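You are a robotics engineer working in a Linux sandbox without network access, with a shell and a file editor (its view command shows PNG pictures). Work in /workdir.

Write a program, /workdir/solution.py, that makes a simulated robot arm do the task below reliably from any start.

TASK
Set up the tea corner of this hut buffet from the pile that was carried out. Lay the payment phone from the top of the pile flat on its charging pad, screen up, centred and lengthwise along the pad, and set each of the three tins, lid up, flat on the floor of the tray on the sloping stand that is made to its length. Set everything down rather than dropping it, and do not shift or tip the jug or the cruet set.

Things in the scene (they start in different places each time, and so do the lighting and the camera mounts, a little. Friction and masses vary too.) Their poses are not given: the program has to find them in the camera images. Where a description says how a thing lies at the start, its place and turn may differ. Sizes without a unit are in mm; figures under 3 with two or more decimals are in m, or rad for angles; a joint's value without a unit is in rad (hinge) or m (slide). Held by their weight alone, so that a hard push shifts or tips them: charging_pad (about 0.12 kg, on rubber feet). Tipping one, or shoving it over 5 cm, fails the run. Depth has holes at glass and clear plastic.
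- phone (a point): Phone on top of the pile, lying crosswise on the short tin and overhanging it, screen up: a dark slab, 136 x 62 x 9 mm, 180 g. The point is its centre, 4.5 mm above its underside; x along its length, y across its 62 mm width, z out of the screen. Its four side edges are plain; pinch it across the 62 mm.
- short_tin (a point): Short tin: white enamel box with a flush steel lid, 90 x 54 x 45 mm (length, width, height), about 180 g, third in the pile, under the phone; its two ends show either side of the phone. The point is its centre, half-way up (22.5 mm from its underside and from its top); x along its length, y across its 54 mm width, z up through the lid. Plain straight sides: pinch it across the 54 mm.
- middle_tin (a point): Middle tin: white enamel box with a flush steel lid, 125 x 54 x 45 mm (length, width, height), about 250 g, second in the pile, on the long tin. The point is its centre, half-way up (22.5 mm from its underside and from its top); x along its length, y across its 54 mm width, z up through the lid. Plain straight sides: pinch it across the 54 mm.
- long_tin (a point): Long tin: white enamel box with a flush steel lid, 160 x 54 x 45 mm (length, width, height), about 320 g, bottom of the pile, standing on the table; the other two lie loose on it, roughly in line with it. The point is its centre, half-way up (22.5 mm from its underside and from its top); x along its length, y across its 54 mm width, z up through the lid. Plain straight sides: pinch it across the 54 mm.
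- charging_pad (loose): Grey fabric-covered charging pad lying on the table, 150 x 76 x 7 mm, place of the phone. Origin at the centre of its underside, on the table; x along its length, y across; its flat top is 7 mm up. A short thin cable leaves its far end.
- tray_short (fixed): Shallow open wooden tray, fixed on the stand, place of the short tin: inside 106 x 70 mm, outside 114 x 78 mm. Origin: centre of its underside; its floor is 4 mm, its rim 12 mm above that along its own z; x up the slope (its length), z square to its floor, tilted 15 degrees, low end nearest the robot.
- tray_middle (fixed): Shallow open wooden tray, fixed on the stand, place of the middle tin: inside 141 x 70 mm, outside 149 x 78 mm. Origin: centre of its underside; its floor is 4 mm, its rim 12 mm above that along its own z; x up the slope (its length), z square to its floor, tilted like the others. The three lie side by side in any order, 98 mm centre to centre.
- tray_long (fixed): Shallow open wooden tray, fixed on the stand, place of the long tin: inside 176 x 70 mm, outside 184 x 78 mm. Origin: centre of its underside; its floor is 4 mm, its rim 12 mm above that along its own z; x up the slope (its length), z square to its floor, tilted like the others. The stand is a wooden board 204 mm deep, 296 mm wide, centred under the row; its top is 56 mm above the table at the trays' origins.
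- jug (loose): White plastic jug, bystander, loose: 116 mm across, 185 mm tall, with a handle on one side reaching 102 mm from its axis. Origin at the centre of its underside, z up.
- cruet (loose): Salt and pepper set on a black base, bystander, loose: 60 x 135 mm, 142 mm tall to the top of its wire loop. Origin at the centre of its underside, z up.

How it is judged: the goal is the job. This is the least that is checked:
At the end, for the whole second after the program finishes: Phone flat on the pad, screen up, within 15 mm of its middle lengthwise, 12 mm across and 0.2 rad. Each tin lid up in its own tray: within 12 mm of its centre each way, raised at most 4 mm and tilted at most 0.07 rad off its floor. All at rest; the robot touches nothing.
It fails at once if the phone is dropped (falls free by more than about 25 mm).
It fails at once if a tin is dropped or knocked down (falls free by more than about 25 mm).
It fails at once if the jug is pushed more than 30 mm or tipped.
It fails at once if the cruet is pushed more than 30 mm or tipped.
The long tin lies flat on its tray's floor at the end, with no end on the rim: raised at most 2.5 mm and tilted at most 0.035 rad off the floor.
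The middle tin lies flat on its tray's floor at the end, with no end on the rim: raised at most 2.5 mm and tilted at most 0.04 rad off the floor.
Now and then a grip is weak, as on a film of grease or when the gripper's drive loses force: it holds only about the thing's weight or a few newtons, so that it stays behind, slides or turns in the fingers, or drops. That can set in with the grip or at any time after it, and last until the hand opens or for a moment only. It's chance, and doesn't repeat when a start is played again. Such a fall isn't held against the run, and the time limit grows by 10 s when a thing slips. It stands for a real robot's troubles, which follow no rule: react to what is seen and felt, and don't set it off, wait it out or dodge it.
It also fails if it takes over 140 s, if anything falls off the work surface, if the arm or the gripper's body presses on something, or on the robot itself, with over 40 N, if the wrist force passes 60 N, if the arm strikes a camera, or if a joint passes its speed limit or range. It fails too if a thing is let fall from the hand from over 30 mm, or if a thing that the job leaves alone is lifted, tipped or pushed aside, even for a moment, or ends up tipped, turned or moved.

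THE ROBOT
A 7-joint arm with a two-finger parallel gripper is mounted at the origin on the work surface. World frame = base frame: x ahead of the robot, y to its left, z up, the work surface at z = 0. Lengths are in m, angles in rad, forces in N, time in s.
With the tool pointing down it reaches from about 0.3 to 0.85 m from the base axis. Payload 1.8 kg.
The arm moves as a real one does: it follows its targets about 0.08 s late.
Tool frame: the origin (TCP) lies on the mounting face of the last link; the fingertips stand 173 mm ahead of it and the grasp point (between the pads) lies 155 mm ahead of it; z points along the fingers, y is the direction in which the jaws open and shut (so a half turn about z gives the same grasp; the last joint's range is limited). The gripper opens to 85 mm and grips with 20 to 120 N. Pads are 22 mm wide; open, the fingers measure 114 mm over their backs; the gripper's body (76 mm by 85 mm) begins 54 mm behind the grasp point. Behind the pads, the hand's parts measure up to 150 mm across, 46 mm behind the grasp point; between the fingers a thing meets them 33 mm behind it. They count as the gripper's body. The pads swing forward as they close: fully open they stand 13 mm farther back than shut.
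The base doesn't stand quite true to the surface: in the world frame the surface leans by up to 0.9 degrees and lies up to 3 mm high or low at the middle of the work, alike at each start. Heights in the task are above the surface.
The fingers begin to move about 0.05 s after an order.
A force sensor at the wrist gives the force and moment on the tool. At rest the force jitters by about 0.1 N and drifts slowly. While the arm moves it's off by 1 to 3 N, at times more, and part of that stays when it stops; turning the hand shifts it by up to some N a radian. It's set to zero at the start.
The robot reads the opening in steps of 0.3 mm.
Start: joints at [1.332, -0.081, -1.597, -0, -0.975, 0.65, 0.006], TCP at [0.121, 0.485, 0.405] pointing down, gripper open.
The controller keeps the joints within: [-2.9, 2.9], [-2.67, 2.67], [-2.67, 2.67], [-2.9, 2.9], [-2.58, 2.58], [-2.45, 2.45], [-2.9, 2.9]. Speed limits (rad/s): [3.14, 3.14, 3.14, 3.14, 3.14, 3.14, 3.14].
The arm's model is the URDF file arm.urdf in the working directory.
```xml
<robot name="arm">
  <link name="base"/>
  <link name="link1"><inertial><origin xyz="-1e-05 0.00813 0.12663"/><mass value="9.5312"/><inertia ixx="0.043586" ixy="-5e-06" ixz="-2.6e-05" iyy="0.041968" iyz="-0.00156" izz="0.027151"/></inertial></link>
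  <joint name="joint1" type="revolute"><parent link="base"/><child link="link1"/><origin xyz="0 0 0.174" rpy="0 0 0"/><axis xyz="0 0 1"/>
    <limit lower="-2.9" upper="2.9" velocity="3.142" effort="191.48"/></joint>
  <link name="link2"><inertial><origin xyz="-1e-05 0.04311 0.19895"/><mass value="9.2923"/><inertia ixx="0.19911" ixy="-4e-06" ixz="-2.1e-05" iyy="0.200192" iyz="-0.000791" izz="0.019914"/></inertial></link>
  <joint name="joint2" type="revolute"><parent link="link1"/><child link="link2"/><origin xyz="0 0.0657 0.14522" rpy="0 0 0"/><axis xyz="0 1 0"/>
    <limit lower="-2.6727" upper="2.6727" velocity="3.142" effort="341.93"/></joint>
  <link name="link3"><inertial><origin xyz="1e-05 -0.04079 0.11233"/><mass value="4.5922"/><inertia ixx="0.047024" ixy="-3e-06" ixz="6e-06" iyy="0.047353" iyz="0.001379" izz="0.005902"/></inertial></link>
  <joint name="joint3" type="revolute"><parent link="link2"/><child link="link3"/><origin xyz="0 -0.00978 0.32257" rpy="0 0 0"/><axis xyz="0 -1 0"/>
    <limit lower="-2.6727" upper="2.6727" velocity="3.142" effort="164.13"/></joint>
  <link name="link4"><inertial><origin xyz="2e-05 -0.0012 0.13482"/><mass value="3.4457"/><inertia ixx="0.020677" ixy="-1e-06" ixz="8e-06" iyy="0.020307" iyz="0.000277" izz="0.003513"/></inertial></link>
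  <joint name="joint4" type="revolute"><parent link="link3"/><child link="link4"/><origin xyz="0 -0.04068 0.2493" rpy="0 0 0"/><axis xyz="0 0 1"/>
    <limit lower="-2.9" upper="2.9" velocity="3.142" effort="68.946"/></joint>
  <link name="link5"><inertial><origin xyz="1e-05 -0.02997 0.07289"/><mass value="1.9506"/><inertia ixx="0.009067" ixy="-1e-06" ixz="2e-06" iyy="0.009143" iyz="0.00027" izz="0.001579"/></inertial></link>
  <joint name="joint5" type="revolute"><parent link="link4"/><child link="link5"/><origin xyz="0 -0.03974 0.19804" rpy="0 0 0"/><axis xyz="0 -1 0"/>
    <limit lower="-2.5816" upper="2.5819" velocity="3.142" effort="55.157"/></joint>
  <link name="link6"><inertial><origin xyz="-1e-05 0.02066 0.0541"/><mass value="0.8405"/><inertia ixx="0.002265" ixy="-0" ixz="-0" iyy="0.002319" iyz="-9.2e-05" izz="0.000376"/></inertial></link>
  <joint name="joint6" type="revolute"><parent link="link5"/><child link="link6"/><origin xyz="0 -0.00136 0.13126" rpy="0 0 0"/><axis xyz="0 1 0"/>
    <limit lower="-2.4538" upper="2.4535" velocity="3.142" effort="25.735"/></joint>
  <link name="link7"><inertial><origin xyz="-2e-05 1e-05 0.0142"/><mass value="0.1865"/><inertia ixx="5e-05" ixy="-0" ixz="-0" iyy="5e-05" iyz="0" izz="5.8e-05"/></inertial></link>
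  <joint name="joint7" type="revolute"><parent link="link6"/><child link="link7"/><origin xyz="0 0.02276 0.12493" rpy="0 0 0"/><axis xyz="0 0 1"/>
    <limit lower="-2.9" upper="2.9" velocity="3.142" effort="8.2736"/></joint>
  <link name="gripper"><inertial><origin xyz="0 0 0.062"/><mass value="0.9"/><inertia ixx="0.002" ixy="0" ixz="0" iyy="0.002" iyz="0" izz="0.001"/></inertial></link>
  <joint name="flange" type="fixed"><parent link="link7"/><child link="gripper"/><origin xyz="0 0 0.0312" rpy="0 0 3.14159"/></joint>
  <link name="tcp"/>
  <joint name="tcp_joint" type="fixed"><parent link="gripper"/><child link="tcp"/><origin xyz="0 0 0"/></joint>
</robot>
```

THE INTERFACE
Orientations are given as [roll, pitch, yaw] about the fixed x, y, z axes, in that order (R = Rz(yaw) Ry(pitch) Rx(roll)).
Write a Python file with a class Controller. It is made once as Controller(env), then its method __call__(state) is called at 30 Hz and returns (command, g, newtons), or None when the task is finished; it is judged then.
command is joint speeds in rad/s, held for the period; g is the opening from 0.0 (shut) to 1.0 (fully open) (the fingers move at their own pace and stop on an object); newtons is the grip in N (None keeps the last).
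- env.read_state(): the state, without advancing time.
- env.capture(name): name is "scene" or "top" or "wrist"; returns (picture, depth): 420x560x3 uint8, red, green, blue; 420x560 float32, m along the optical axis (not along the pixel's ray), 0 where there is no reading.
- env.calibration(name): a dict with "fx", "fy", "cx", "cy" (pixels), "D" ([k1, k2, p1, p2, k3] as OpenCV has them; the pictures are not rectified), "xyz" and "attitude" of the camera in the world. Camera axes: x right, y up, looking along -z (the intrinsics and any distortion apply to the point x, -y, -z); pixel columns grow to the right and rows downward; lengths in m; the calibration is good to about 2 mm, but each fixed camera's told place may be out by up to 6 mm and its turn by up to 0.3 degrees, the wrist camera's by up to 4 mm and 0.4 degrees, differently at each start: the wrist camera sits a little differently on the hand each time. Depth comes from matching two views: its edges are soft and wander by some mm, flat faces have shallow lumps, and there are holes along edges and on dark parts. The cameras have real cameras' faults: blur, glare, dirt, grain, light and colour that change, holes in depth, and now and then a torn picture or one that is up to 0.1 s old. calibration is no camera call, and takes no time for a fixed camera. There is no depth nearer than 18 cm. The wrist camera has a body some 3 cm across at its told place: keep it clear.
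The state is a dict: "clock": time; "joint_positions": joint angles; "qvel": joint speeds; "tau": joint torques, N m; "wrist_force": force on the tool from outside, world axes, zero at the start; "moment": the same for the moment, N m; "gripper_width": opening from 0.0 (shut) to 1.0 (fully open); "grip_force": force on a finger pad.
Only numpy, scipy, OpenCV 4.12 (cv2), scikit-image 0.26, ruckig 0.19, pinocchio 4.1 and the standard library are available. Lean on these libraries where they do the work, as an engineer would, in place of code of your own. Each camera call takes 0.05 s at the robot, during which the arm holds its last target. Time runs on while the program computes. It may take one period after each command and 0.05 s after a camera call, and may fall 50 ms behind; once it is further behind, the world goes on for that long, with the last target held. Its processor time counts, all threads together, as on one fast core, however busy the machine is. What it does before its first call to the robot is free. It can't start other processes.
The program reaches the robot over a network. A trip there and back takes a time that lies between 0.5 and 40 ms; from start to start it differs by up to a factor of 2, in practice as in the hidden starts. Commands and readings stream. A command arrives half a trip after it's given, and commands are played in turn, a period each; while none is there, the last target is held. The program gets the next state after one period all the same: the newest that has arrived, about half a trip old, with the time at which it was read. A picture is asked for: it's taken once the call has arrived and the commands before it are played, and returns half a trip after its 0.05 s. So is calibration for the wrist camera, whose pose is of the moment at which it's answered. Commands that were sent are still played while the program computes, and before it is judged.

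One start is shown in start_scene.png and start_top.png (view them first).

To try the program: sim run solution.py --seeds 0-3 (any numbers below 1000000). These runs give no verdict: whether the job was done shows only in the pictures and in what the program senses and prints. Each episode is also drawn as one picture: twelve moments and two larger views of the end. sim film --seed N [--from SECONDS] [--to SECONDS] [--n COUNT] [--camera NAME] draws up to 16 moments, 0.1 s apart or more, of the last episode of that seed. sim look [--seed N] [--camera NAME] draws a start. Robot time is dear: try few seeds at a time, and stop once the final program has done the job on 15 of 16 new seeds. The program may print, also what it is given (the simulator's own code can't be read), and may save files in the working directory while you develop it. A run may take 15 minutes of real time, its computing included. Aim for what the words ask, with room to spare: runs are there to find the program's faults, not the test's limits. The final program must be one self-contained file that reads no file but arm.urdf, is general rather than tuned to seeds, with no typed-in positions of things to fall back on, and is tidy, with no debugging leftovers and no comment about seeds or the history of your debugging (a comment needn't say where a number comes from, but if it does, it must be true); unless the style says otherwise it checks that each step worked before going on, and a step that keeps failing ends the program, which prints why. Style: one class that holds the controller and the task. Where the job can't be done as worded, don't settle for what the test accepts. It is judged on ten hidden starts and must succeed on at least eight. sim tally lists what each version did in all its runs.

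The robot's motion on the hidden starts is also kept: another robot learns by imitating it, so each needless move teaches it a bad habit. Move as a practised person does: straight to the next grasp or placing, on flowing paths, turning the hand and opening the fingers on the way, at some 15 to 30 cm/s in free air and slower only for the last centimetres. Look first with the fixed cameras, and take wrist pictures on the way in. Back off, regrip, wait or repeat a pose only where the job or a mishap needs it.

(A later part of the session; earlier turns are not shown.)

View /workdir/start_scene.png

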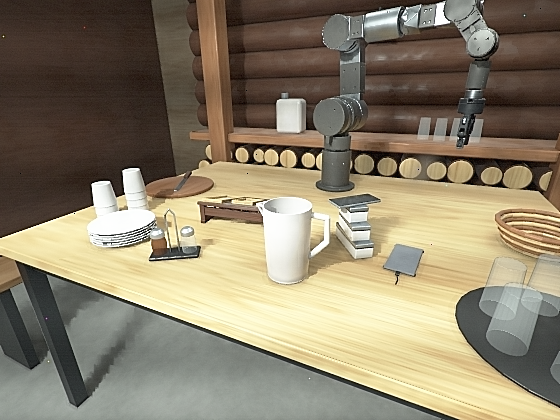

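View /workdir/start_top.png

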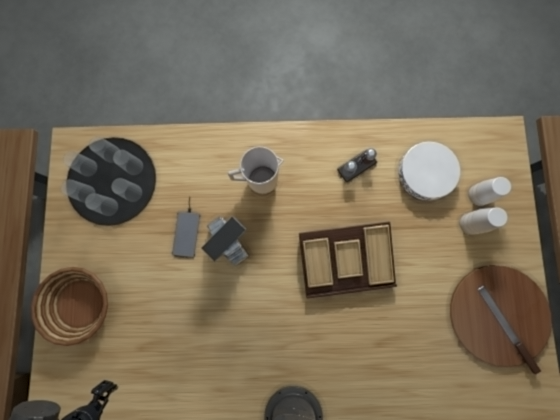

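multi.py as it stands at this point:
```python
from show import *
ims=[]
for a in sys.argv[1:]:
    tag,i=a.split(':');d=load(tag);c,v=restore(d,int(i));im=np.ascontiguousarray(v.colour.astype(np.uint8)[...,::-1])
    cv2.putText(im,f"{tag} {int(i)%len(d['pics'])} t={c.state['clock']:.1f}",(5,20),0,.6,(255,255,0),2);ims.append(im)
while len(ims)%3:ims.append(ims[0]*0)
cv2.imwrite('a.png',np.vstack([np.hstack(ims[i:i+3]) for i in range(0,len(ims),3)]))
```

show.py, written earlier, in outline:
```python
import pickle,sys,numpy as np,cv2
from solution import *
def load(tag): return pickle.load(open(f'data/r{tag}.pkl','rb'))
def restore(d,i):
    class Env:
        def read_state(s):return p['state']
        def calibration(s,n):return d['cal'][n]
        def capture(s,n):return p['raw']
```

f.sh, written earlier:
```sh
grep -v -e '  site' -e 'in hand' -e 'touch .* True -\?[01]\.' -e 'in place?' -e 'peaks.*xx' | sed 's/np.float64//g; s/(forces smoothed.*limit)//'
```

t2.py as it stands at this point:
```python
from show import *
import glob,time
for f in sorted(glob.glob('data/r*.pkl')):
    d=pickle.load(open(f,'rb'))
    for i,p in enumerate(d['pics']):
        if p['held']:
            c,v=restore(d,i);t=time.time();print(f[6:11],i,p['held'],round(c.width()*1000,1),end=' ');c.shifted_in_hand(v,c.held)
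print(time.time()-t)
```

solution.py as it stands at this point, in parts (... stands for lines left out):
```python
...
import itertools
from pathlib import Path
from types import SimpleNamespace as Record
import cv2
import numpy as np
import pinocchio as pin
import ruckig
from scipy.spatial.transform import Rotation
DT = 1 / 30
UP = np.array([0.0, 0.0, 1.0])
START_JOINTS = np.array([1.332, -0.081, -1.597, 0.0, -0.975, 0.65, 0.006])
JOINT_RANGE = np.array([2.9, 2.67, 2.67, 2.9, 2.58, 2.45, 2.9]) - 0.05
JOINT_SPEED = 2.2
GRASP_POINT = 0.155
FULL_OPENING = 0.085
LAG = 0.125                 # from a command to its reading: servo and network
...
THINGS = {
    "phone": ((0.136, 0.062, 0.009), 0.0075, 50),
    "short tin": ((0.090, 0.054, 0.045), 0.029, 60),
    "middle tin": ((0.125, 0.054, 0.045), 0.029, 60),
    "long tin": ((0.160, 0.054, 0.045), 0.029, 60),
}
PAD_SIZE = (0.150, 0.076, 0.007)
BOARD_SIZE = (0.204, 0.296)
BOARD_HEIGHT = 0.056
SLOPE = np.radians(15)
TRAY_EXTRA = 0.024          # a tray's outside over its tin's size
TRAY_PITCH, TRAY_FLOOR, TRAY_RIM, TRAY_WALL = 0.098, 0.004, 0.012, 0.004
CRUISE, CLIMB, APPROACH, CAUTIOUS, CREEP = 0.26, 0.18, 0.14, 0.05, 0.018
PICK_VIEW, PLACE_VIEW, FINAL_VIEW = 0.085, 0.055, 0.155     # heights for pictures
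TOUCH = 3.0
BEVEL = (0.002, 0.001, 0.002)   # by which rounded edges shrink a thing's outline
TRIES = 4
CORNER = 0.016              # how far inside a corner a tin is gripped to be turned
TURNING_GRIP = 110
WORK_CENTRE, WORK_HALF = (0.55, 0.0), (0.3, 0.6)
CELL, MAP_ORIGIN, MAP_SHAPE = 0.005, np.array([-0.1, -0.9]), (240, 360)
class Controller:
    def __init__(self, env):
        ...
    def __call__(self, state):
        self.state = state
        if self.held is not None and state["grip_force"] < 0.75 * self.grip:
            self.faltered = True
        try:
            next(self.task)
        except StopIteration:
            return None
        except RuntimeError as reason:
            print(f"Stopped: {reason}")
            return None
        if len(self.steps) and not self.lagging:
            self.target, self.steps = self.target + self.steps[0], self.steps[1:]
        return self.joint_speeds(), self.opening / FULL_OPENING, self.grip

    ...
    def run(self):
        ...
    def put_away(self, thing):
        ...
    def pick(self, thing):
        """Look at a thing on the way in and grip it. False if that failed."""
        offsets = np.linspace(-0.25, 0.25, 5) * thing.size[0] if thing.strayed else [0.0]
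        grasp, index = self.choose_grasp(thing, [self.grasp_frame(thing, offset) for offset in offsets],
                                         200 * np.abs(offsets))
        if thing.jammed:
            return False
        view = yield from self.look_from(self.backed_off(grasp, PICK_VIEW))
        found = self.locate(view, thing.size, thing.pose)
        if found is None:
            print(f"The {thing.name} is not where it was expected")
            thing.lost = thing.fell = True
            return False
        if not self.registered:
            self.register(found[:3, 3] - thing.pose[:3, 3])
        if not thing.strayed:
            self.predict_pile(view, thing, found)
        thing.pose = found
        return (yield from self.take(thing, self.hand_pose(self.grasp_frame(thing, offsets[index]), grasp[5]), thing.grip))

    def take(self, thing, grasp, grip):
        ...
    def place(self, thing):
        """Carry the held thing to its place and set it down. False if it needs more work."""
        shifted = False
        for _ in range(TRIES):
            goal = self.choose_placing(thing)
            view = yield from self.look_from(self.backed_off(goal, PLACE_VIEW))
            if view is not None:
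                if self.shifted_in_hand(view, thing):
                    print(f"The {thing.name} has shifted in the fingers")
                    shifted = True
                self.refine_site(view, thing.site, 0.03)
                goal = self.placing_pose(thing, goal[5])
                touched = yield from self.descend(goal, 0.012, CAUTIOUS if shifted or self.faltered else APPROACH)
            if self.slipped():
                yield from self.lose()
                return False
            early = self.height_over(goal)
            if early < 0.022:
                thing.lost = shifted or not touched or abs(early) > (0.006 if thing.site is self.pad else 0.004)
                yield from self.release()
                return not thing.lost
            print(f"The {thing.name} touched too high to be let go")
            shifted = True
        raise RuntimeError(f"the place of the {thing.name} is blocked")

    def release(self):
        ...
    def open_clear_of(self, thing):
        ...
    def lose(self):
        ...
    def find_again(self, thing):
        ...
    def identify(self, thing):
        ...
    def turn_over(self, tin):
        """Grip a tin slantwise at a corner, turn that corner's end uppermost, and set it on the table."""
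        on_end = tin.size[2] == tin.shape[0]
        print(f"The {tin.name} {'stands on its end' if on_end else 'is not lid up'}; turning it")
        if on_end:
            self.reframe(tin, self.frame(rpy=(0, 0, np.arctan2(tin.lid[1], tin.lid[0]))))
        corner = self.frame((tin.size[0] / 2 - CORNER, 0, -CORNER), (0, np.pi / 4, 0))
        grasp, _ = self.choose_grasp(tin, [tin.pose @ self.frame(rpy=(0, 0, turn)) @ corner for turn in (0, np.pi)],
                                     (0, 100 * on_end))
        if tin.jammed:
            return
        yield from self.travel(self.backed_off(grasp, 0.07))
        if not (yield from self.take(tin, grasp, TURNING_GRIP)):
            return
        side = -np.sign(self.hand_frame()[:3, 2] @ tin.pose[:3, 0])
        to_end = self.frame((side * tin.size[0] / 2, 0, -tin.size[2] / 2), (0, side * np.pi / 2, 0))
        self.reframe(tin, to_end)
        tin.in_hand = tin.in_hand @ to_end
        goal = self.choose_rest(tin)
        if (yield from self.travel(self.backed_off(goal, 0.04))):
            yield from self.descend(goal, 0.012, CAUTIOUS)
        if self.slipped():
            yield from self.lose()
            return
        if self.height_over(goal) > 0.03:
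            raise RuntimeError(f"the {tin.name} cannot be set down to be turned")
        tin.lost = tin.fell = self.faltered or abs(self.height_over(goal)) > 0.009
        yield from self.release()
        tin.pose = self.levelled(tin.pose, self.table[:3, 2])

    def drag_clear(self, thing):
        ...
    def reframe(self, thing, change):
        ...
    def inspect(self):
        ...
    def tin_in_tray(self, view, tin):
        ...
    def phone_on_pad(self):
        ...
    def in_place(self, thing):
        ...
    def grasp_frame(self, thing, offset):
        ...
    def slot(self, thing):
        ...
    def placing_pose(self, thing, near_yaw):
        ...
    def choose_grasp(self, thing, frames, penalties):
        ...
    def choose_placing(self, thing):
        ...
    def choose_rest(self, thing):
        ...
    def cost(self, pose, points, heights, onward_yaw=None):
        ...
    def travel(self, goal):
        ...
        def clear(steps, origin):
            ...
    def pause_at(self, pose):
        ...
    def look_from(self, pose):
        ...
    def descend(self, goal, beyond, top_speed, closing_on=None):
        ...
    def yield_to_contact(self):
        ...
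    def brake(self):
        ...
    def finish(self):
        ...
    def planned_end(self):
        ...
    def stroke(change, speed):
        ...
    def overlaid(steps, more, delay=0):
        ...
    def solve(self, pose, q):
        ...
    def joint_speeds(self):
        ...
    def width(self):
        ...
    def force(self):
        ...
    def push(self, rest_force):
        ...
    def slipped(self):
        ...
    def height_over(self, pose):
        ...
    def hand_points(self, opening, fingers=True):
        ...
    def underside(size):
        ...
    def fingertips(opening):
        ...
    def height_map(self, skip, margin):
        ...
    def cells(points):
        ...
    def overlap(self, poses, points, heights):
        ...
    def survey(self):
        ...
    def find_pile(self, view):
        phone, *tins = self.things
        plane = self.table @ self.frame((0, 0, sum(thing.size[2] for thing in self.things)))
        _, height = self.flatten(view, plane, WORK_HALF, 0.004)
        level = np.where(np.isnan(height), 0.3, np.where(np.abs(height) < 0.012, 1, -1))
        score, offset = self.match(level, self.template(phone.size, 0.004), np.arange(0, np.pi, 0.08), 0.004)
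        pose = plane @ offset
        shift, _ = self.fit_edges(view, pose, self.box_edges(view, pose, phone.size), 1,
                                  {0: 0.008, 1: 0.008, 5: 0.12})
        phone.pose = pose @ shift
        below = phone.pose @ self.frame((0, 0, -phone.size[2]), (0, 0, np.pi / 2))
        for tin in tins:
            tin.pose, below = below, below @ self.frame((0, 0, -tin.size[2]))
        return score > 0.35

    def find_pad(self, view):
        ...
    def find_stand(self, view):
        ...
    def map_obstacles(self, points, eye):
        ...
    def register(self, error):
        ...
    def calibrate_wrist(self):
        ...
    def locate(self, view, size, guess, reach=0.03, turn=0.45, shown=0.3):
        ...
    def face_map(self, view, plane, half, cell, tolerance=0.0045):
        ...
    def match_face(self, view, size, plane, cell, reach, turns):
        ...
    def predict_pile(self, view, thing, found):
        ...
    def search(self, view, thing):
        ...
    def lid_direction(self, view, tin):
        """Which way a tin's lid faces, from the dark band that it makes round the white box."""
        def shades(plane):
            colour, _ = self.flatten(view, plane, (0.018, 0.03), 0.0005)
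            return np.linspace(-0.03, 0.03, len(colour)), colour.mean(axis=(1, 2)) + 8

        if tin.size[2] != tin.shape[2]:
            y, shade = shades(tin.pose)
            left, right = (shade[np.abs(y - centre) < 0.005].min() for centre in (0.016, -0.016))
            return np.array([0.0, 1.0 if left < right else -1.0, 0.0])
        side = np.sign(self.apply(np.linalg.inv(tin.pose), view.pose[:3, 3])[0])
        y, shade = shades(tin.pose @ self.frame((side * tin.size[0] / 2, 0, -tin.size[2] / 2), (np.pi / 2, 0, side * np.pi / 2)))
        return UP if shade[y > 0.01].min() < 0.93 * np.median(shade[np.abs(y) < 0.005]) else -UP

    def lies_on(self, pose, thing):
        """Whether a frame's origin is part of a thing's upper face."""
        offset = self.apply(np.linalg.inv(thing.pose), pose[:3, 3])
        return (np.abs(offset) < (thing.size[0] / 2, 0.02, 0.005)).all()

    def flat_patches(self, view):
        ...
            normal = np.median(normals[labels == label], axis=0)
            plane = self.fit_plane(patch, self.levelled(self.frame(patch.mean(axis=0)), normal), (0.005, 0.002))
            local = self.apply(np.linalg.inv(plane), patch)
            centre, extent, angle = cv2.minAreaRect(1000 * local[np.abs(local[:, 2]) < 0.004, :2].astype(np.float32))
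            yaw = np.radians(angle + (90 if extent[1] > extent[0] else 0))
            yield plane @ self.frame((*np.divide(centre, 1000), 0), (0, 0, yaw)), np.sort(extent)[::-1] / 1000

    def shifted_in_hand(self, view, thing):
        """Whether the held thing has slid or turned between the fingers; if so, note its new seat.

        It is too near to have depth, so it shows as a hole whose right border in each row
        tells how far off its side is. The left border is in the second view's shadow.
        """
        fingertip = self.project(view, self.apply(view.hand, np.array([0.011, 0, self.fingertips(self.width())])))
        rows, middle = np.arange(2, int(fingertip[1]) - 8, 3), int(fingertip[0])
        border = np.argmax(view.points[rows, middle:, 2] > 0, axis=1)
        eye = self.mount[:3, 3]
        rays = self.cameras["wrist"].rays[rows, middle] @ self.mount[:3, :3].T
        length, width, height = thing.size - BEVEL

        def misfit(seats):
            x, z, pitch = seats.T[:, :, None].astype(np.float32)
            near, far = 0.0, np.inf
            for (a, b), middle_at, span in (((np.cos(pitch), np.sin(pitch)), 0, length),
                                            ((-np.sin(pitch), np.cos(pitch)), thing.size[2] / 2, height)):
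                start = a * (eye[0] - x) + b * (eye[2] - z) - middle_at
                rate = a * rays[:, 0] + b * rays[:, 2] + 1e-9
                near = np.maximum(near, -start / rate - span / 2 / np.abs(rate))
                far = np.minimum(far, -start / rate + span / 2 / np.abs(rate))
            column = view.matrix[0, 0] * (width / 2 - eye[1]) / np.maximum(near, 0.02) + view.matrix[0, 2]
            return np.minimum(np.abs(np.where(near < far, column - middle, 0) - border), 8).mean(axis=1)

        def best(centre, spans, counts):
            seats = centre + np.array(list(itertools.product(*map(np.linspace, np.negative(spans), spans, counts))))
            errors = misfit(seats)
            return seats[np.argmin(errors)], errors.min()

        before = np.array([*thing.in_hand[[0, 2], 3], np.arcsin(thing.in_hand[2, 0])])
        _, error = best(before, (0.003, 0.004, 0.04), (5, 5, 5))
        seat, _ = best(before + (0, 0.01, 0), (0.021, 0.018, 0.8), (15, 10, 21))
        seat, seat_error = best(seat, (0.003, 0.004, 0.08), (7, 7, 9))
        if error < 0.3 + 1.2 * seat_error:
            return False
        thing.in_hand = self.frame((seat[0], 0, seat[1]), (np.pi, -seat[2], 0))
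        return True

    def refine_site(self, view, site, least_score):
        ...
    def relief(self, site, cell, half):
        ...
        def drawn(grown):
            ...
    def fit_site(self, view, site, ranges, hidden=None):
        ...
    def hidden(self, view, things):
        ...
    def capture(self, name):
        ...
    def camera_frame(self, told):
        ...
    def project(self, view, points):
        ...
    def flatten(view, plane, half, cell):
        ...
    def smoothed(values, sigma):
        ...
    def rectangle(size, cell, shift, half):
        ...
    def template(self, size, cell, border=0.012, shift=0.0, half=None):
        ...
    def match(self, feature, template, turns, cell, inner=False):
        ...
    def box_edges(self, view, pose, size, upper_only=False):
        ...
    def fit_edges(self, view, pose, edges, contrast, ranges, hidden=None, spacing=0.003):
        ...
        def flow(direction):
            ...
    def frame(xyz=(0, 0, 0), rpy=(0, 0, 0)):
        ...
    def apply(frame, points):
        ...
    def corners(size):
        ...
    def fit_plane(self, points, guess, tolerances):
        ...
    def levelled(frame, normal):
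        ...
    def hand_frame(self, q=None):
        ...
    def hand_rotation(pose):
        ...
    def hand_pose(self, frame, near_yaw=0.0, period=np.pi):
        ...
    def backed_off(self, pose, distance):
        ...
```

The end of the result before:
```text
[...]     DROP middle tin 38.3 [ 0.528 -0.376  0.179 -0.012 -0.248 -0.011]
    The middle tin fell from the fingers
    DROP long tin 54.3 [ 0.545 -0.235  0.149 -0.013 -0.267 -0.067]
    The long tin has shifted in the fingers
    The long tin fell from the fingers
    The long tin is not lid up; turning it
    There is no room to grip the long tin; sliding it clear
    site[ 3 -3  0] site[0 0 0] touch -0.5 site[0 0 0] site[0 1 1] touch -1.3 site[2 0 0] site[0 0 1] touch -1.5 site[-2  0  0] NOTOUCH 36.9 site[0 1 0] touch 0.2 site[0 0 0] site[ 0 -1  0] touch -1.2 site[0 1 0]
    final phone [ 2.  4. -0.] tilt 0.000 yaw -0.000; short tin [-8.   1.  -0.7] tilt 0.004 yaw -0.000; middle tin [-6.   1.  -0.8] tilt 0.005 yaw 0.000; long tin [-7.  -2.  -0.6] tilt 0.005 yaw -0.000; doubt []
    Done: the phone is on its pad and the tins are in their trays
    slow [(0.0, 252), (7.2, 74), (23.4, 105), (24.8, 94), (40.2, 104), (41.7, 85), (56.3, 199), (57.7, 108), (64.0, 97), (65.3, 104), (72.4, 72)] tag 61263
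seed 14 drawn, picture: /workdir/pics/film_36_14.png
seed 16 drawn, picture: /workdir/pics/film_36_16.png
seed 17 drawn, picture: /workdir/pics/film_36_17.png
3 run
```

```bash
cd /workdir; python multi.py 61263:-8 61263:-7 61263:-6 61263:-5 61263:-2 86356:-2
```

View /workdir/a.png

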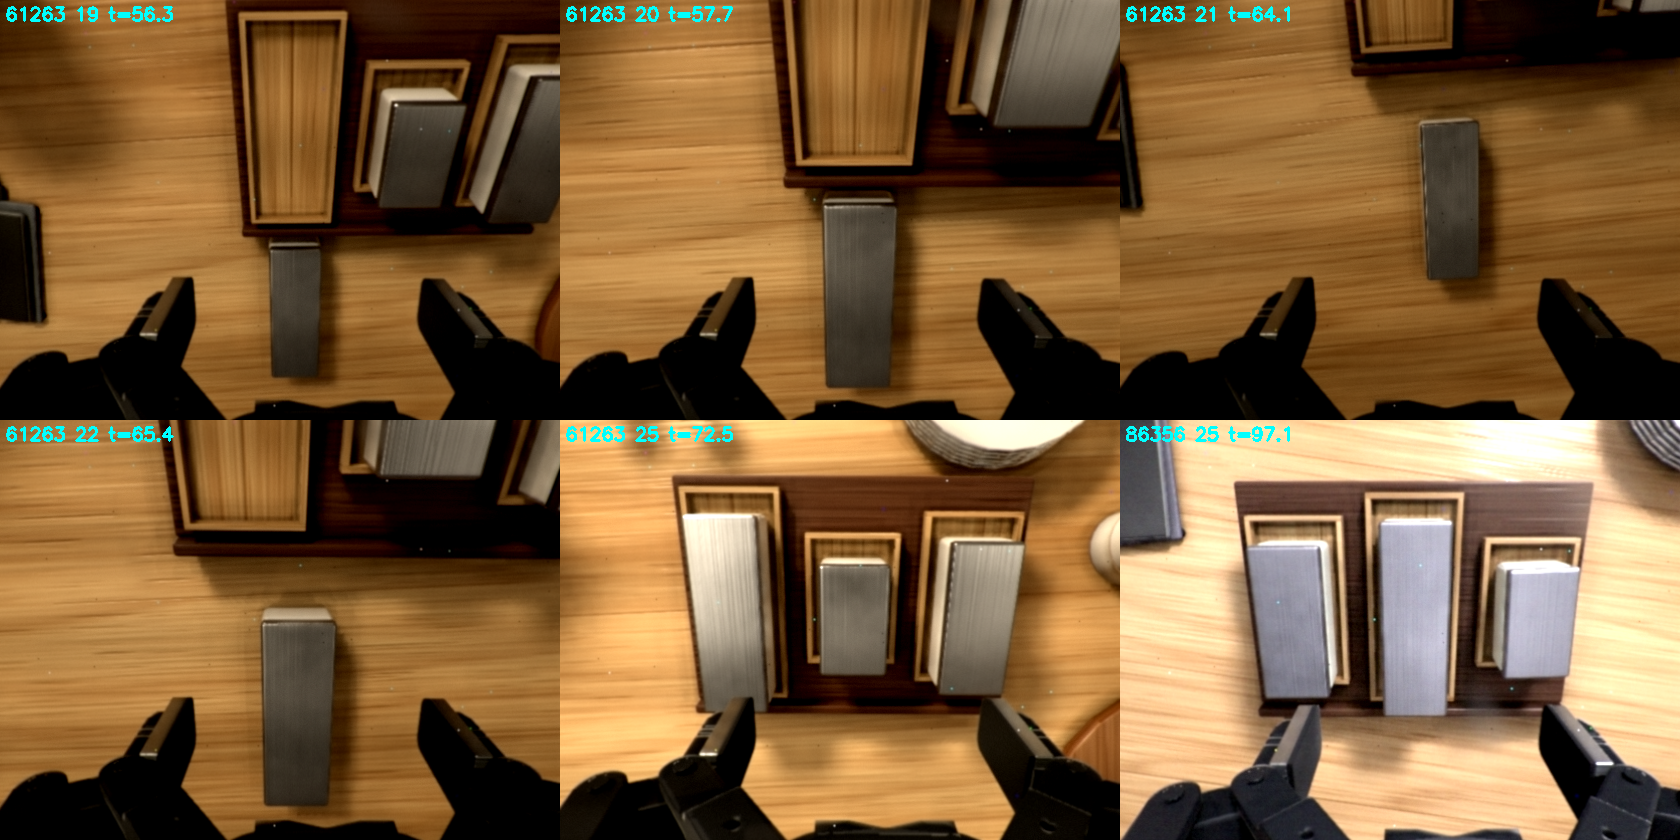

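```bash
cd /workdir; python - <<'E'
exec(open('ed.py').read())
between("        y, shade = shades(tin.pose @","    def lies_on",'''        end = self.frame((side * tin.size[0] / 2, 0, -tin.size[2] / 2), (np.pi / 2, 0, side * np.pi / 2))
        y, shade = shades(tin.pose @ end)
        banded = (shade[y > 0] / np.maximum.accumulate(shade[y > 0])).min() < 0.9
        too_dark_for_white = np.median(shades(tin.pose)[1]) < 0.9 * np.median(view.colour[..., 1])
        return UP if banded or too_dark_for_white else -UP

''')
rep('''        found = self.locate(view, thing.size, thing.pose)
        if found is None:
            print''','''        found = self.locate(view, thing.size, thing.pose)
        if found is None:
            yield from self.finish()
            view = self.capture("wrist")
            found = self.locate(view, thing.size, thing.pose)
        if found is None:
            print''')
rep('''                if self.shifted_in_hand(view, thing):
                    print(f"The {thing.name} has shifted in the fingers")
                    shifted = True
''','''                seat = self.new_seat(view, thing)
                if seat is not None:
                    yield from self.finish()
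                    view = self.capture("wrist")
                    seat = self.new_seat(view, thing)
                if seat is not None:
                    print(f"The {thing.name} has shifted in the fingers")
                    thing.in_hand, shifted = seat, True
''')
rep("def shifted_in_hand(self, view, thing):","def new_seat(self, view, thing):")
rep("Whether the held thing has slid or turned between the fingers; if so, note its new seat.","The held thing's frame in the hand if it has slid or turned between the fingers, else None.")
rep('''            return False
        thing.in_hand = self.frame((seat[0], 0, seat[1]), (np.pi, -seat[2], 0))
        return True
''','''            return None
        return self.frame((seat[0], 0, seat[1]), (np.pi, -seat[2], 0))
''')
rep("                yield from self.release()\n                return not thing.lost","                thing.fell = not touched\n                yield from self.release()\n                return not thing.lost")
rep("        level = np.where(np.isnan(height), 0.3, np.where(np.abs(height) < 0.012, 1, -1))\n","        level = cv2.morphologyEx(np.where(np.abs(height) < 0.012, 1.0, -1.0), cv2.MORPH_CLOSE, np.ones((3, 3)))\n")
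save()
E
cat > t10.py <<'E'
from show import *
import glob
for f in sorted(glob.glob('data/r*.pkl')):
    d=pickle.load(open(f,'rb'));c,v=restore(d,1);m=c.match;out=[]
    def spy(feat,t,turns,cell,inner=False):
        r=m(feat,t,turns,cell,inner)
        if cell==.004:
            g=feat.astype(np.float32).copy();cv2.circle(g,tuple(int(a) for a in r[1][:2,3]/cell+np.array(feat.shape[::-1])//2),24,-1,-1);r2=m(g,t,turns,cell)
            out.append('%.2f vs %.2f @%s'%(r[0],r2[0],(r2[1][:2,3]+(.55,0)).round(2)))
        else: out.append('%.2f'%r[0])
        return r
    c.match=spy;fs=c.fit_site
    def spy2(*a):
        r=fs(*a);out.append('sup%.2f'%r);return r
    c.fit_site=spy2;c.survey();print(f[6:11],*out[:3],sorted(out[3:9])[-2:],out[-1])
E
python t10.py
cat > t11.py <<'E'
from show import *
import glob
for f in sorted(glob.glob('data/r*.pkl')):
    d=pickle.load(open(f,'rb'))
    for i,p in enumerate(d['pics']):
        for k,r in enumerate(p['things']):
            if k and r.get('lost') and r.get('strayed') and r['size'][2]==.045 and p['name']=='wrist':
                c,v=restore(d,i);t=c.things[k]
                if abs(np.linalg.norm((v.hand-t.pose)[:3,3])-np.hypot(.13,t.size[0]/2))<.006 and c.search(v,t): print(f[6:11],i,t.name,c.lid_direction(v,t)[2])
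E
python t11.py | tr '\n' ';'
```

```text
42004 0.71 vs 0.25 @[0.79 0.05] 0.71 vs 0.39 @[0.69 0.54] sup0.86 ['0.31', '0.35'] sup1.00
44097 0.72 vs 0.09 @[0.75 0.08] 0.69 vs 0.38 @[0.69 0.54] sup0.56 ['0.27', '0.30'] sup0.88
52860 0.69 vs 0.14 @[0.82 0.12] 0.66 vs 0.41 @[ 0.79 -0.13] sup0.93 ['0.30', '0.33'] sup1.00
53406 0.67 vs 0.20 @[0.79 0.12] 0.67 vs 0.48 @[ 0.77 -0.2 ] sup0.93 ['0.31', '0.35'] sup1.00
55009 0.75 vs 0.11 @[0.76 0.08] 0.74 vs 0.46 @[ 0.78 -0.23] sup0.96 ['0.30', '0.35'] sup1.00
56938 0.66 vs 0.14 @[0.81 0.  ] 0.70 vs 0.44 @[ 0.76 -0.26] sup0.87 ['0.32', '0.35'] sup1.00
57198 0.73 vs 0.16 @[0.77 0.09] 0.74 vs 0.38 @[0.69 0.55] sup0.89 ['0.30', '0.34'] sup1.00
57716 0.72 vs 0.25 @[0.8 0.1] 0.64 vs 0.44 @[ 0.76 -0.24] sup0.89 ['0.26', '0.29'] sup1.00
60825 0.73 vs 0.18 @[0.81 0.14] 0.71 vs 0.38 @[0.79 0.15] sup0.84 ['0.26', '0.30'] sup0.98
61263 0.70 vs 0.20 @[0.79 0.07] 0.67 vs 0.46 @[ 0.79 -0.14] sup0.91 ['0.20', '0.23'] sup1.00
65472 0.71 vs 0.27 @[0.77 0.09] 0.75 vs 0.48 @[ 0.75 -0.13] sup0.70 ['0.29', '0.32'] sup0.88
68319 0.74 vs 0.16 @[0.8 0.1] 0.68 vs 0.29 @[ 0.74 -0.22] sup0.87 ['0.14', '0.15'] sup1.00
71823 0.76 vs 0.12 @[0.75 0.08] 0.68 vs 0.38 @[0.7  0.55] sup0.85 ['0.25', '0.28'] sup0.92
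73727 0.71 vs 0.11 @[0.81 0.11] 0.66 vs 0.39 @[0.69 0.55] sup0.71 ['0.27', '0.31'] sup1.00
81081 0.71 vs 0.17 @[0.8  0.08] 0.75 vs 0.38 @[0.79 0.1 ] sup0.85 ['0.21', '0.24'] sup1.00
83691 0.63 vs 0.21 @[0.79 0.1 ] 0.64 vs 0.38 @[0.69 0.54] sup0.89 ['0.28', '0.31'] sup1.00
86356 0.70 vs 0.12 @[0.78 0.06] 0.70 vs 0.39 @[ 0.81 -0.11] sup0.85 ['0.23', '0.25'] sup1.00
86701 0.64 vs 0.16 @[0.81 0.08] 0.73 vs 0.45 @[ 0.79 -0.21] sup0.76 ['0.31', '0.36'] sup1.00
44097 8 short tin 1.0;44097 13 middle tin 1.0;44097 19 long tin 1.0;61263 9 short tin 1.0;61263 14 middle tin 1.0;61263 20 long tin 1.0;61263 22 long tin 1.0;65472 8 short tin 1.0;65472 13 middle tin 1.0;65472 18 long tin 1.0;81081 10 short tin -1.0;81081 15 middle tin 1.0;81081 21 long tin -1.0;81081 23 long tin -1.0;86356 6 short tin 1.0;86701 12 middle tin 1.0;86701 17 long tin 1.0;
```

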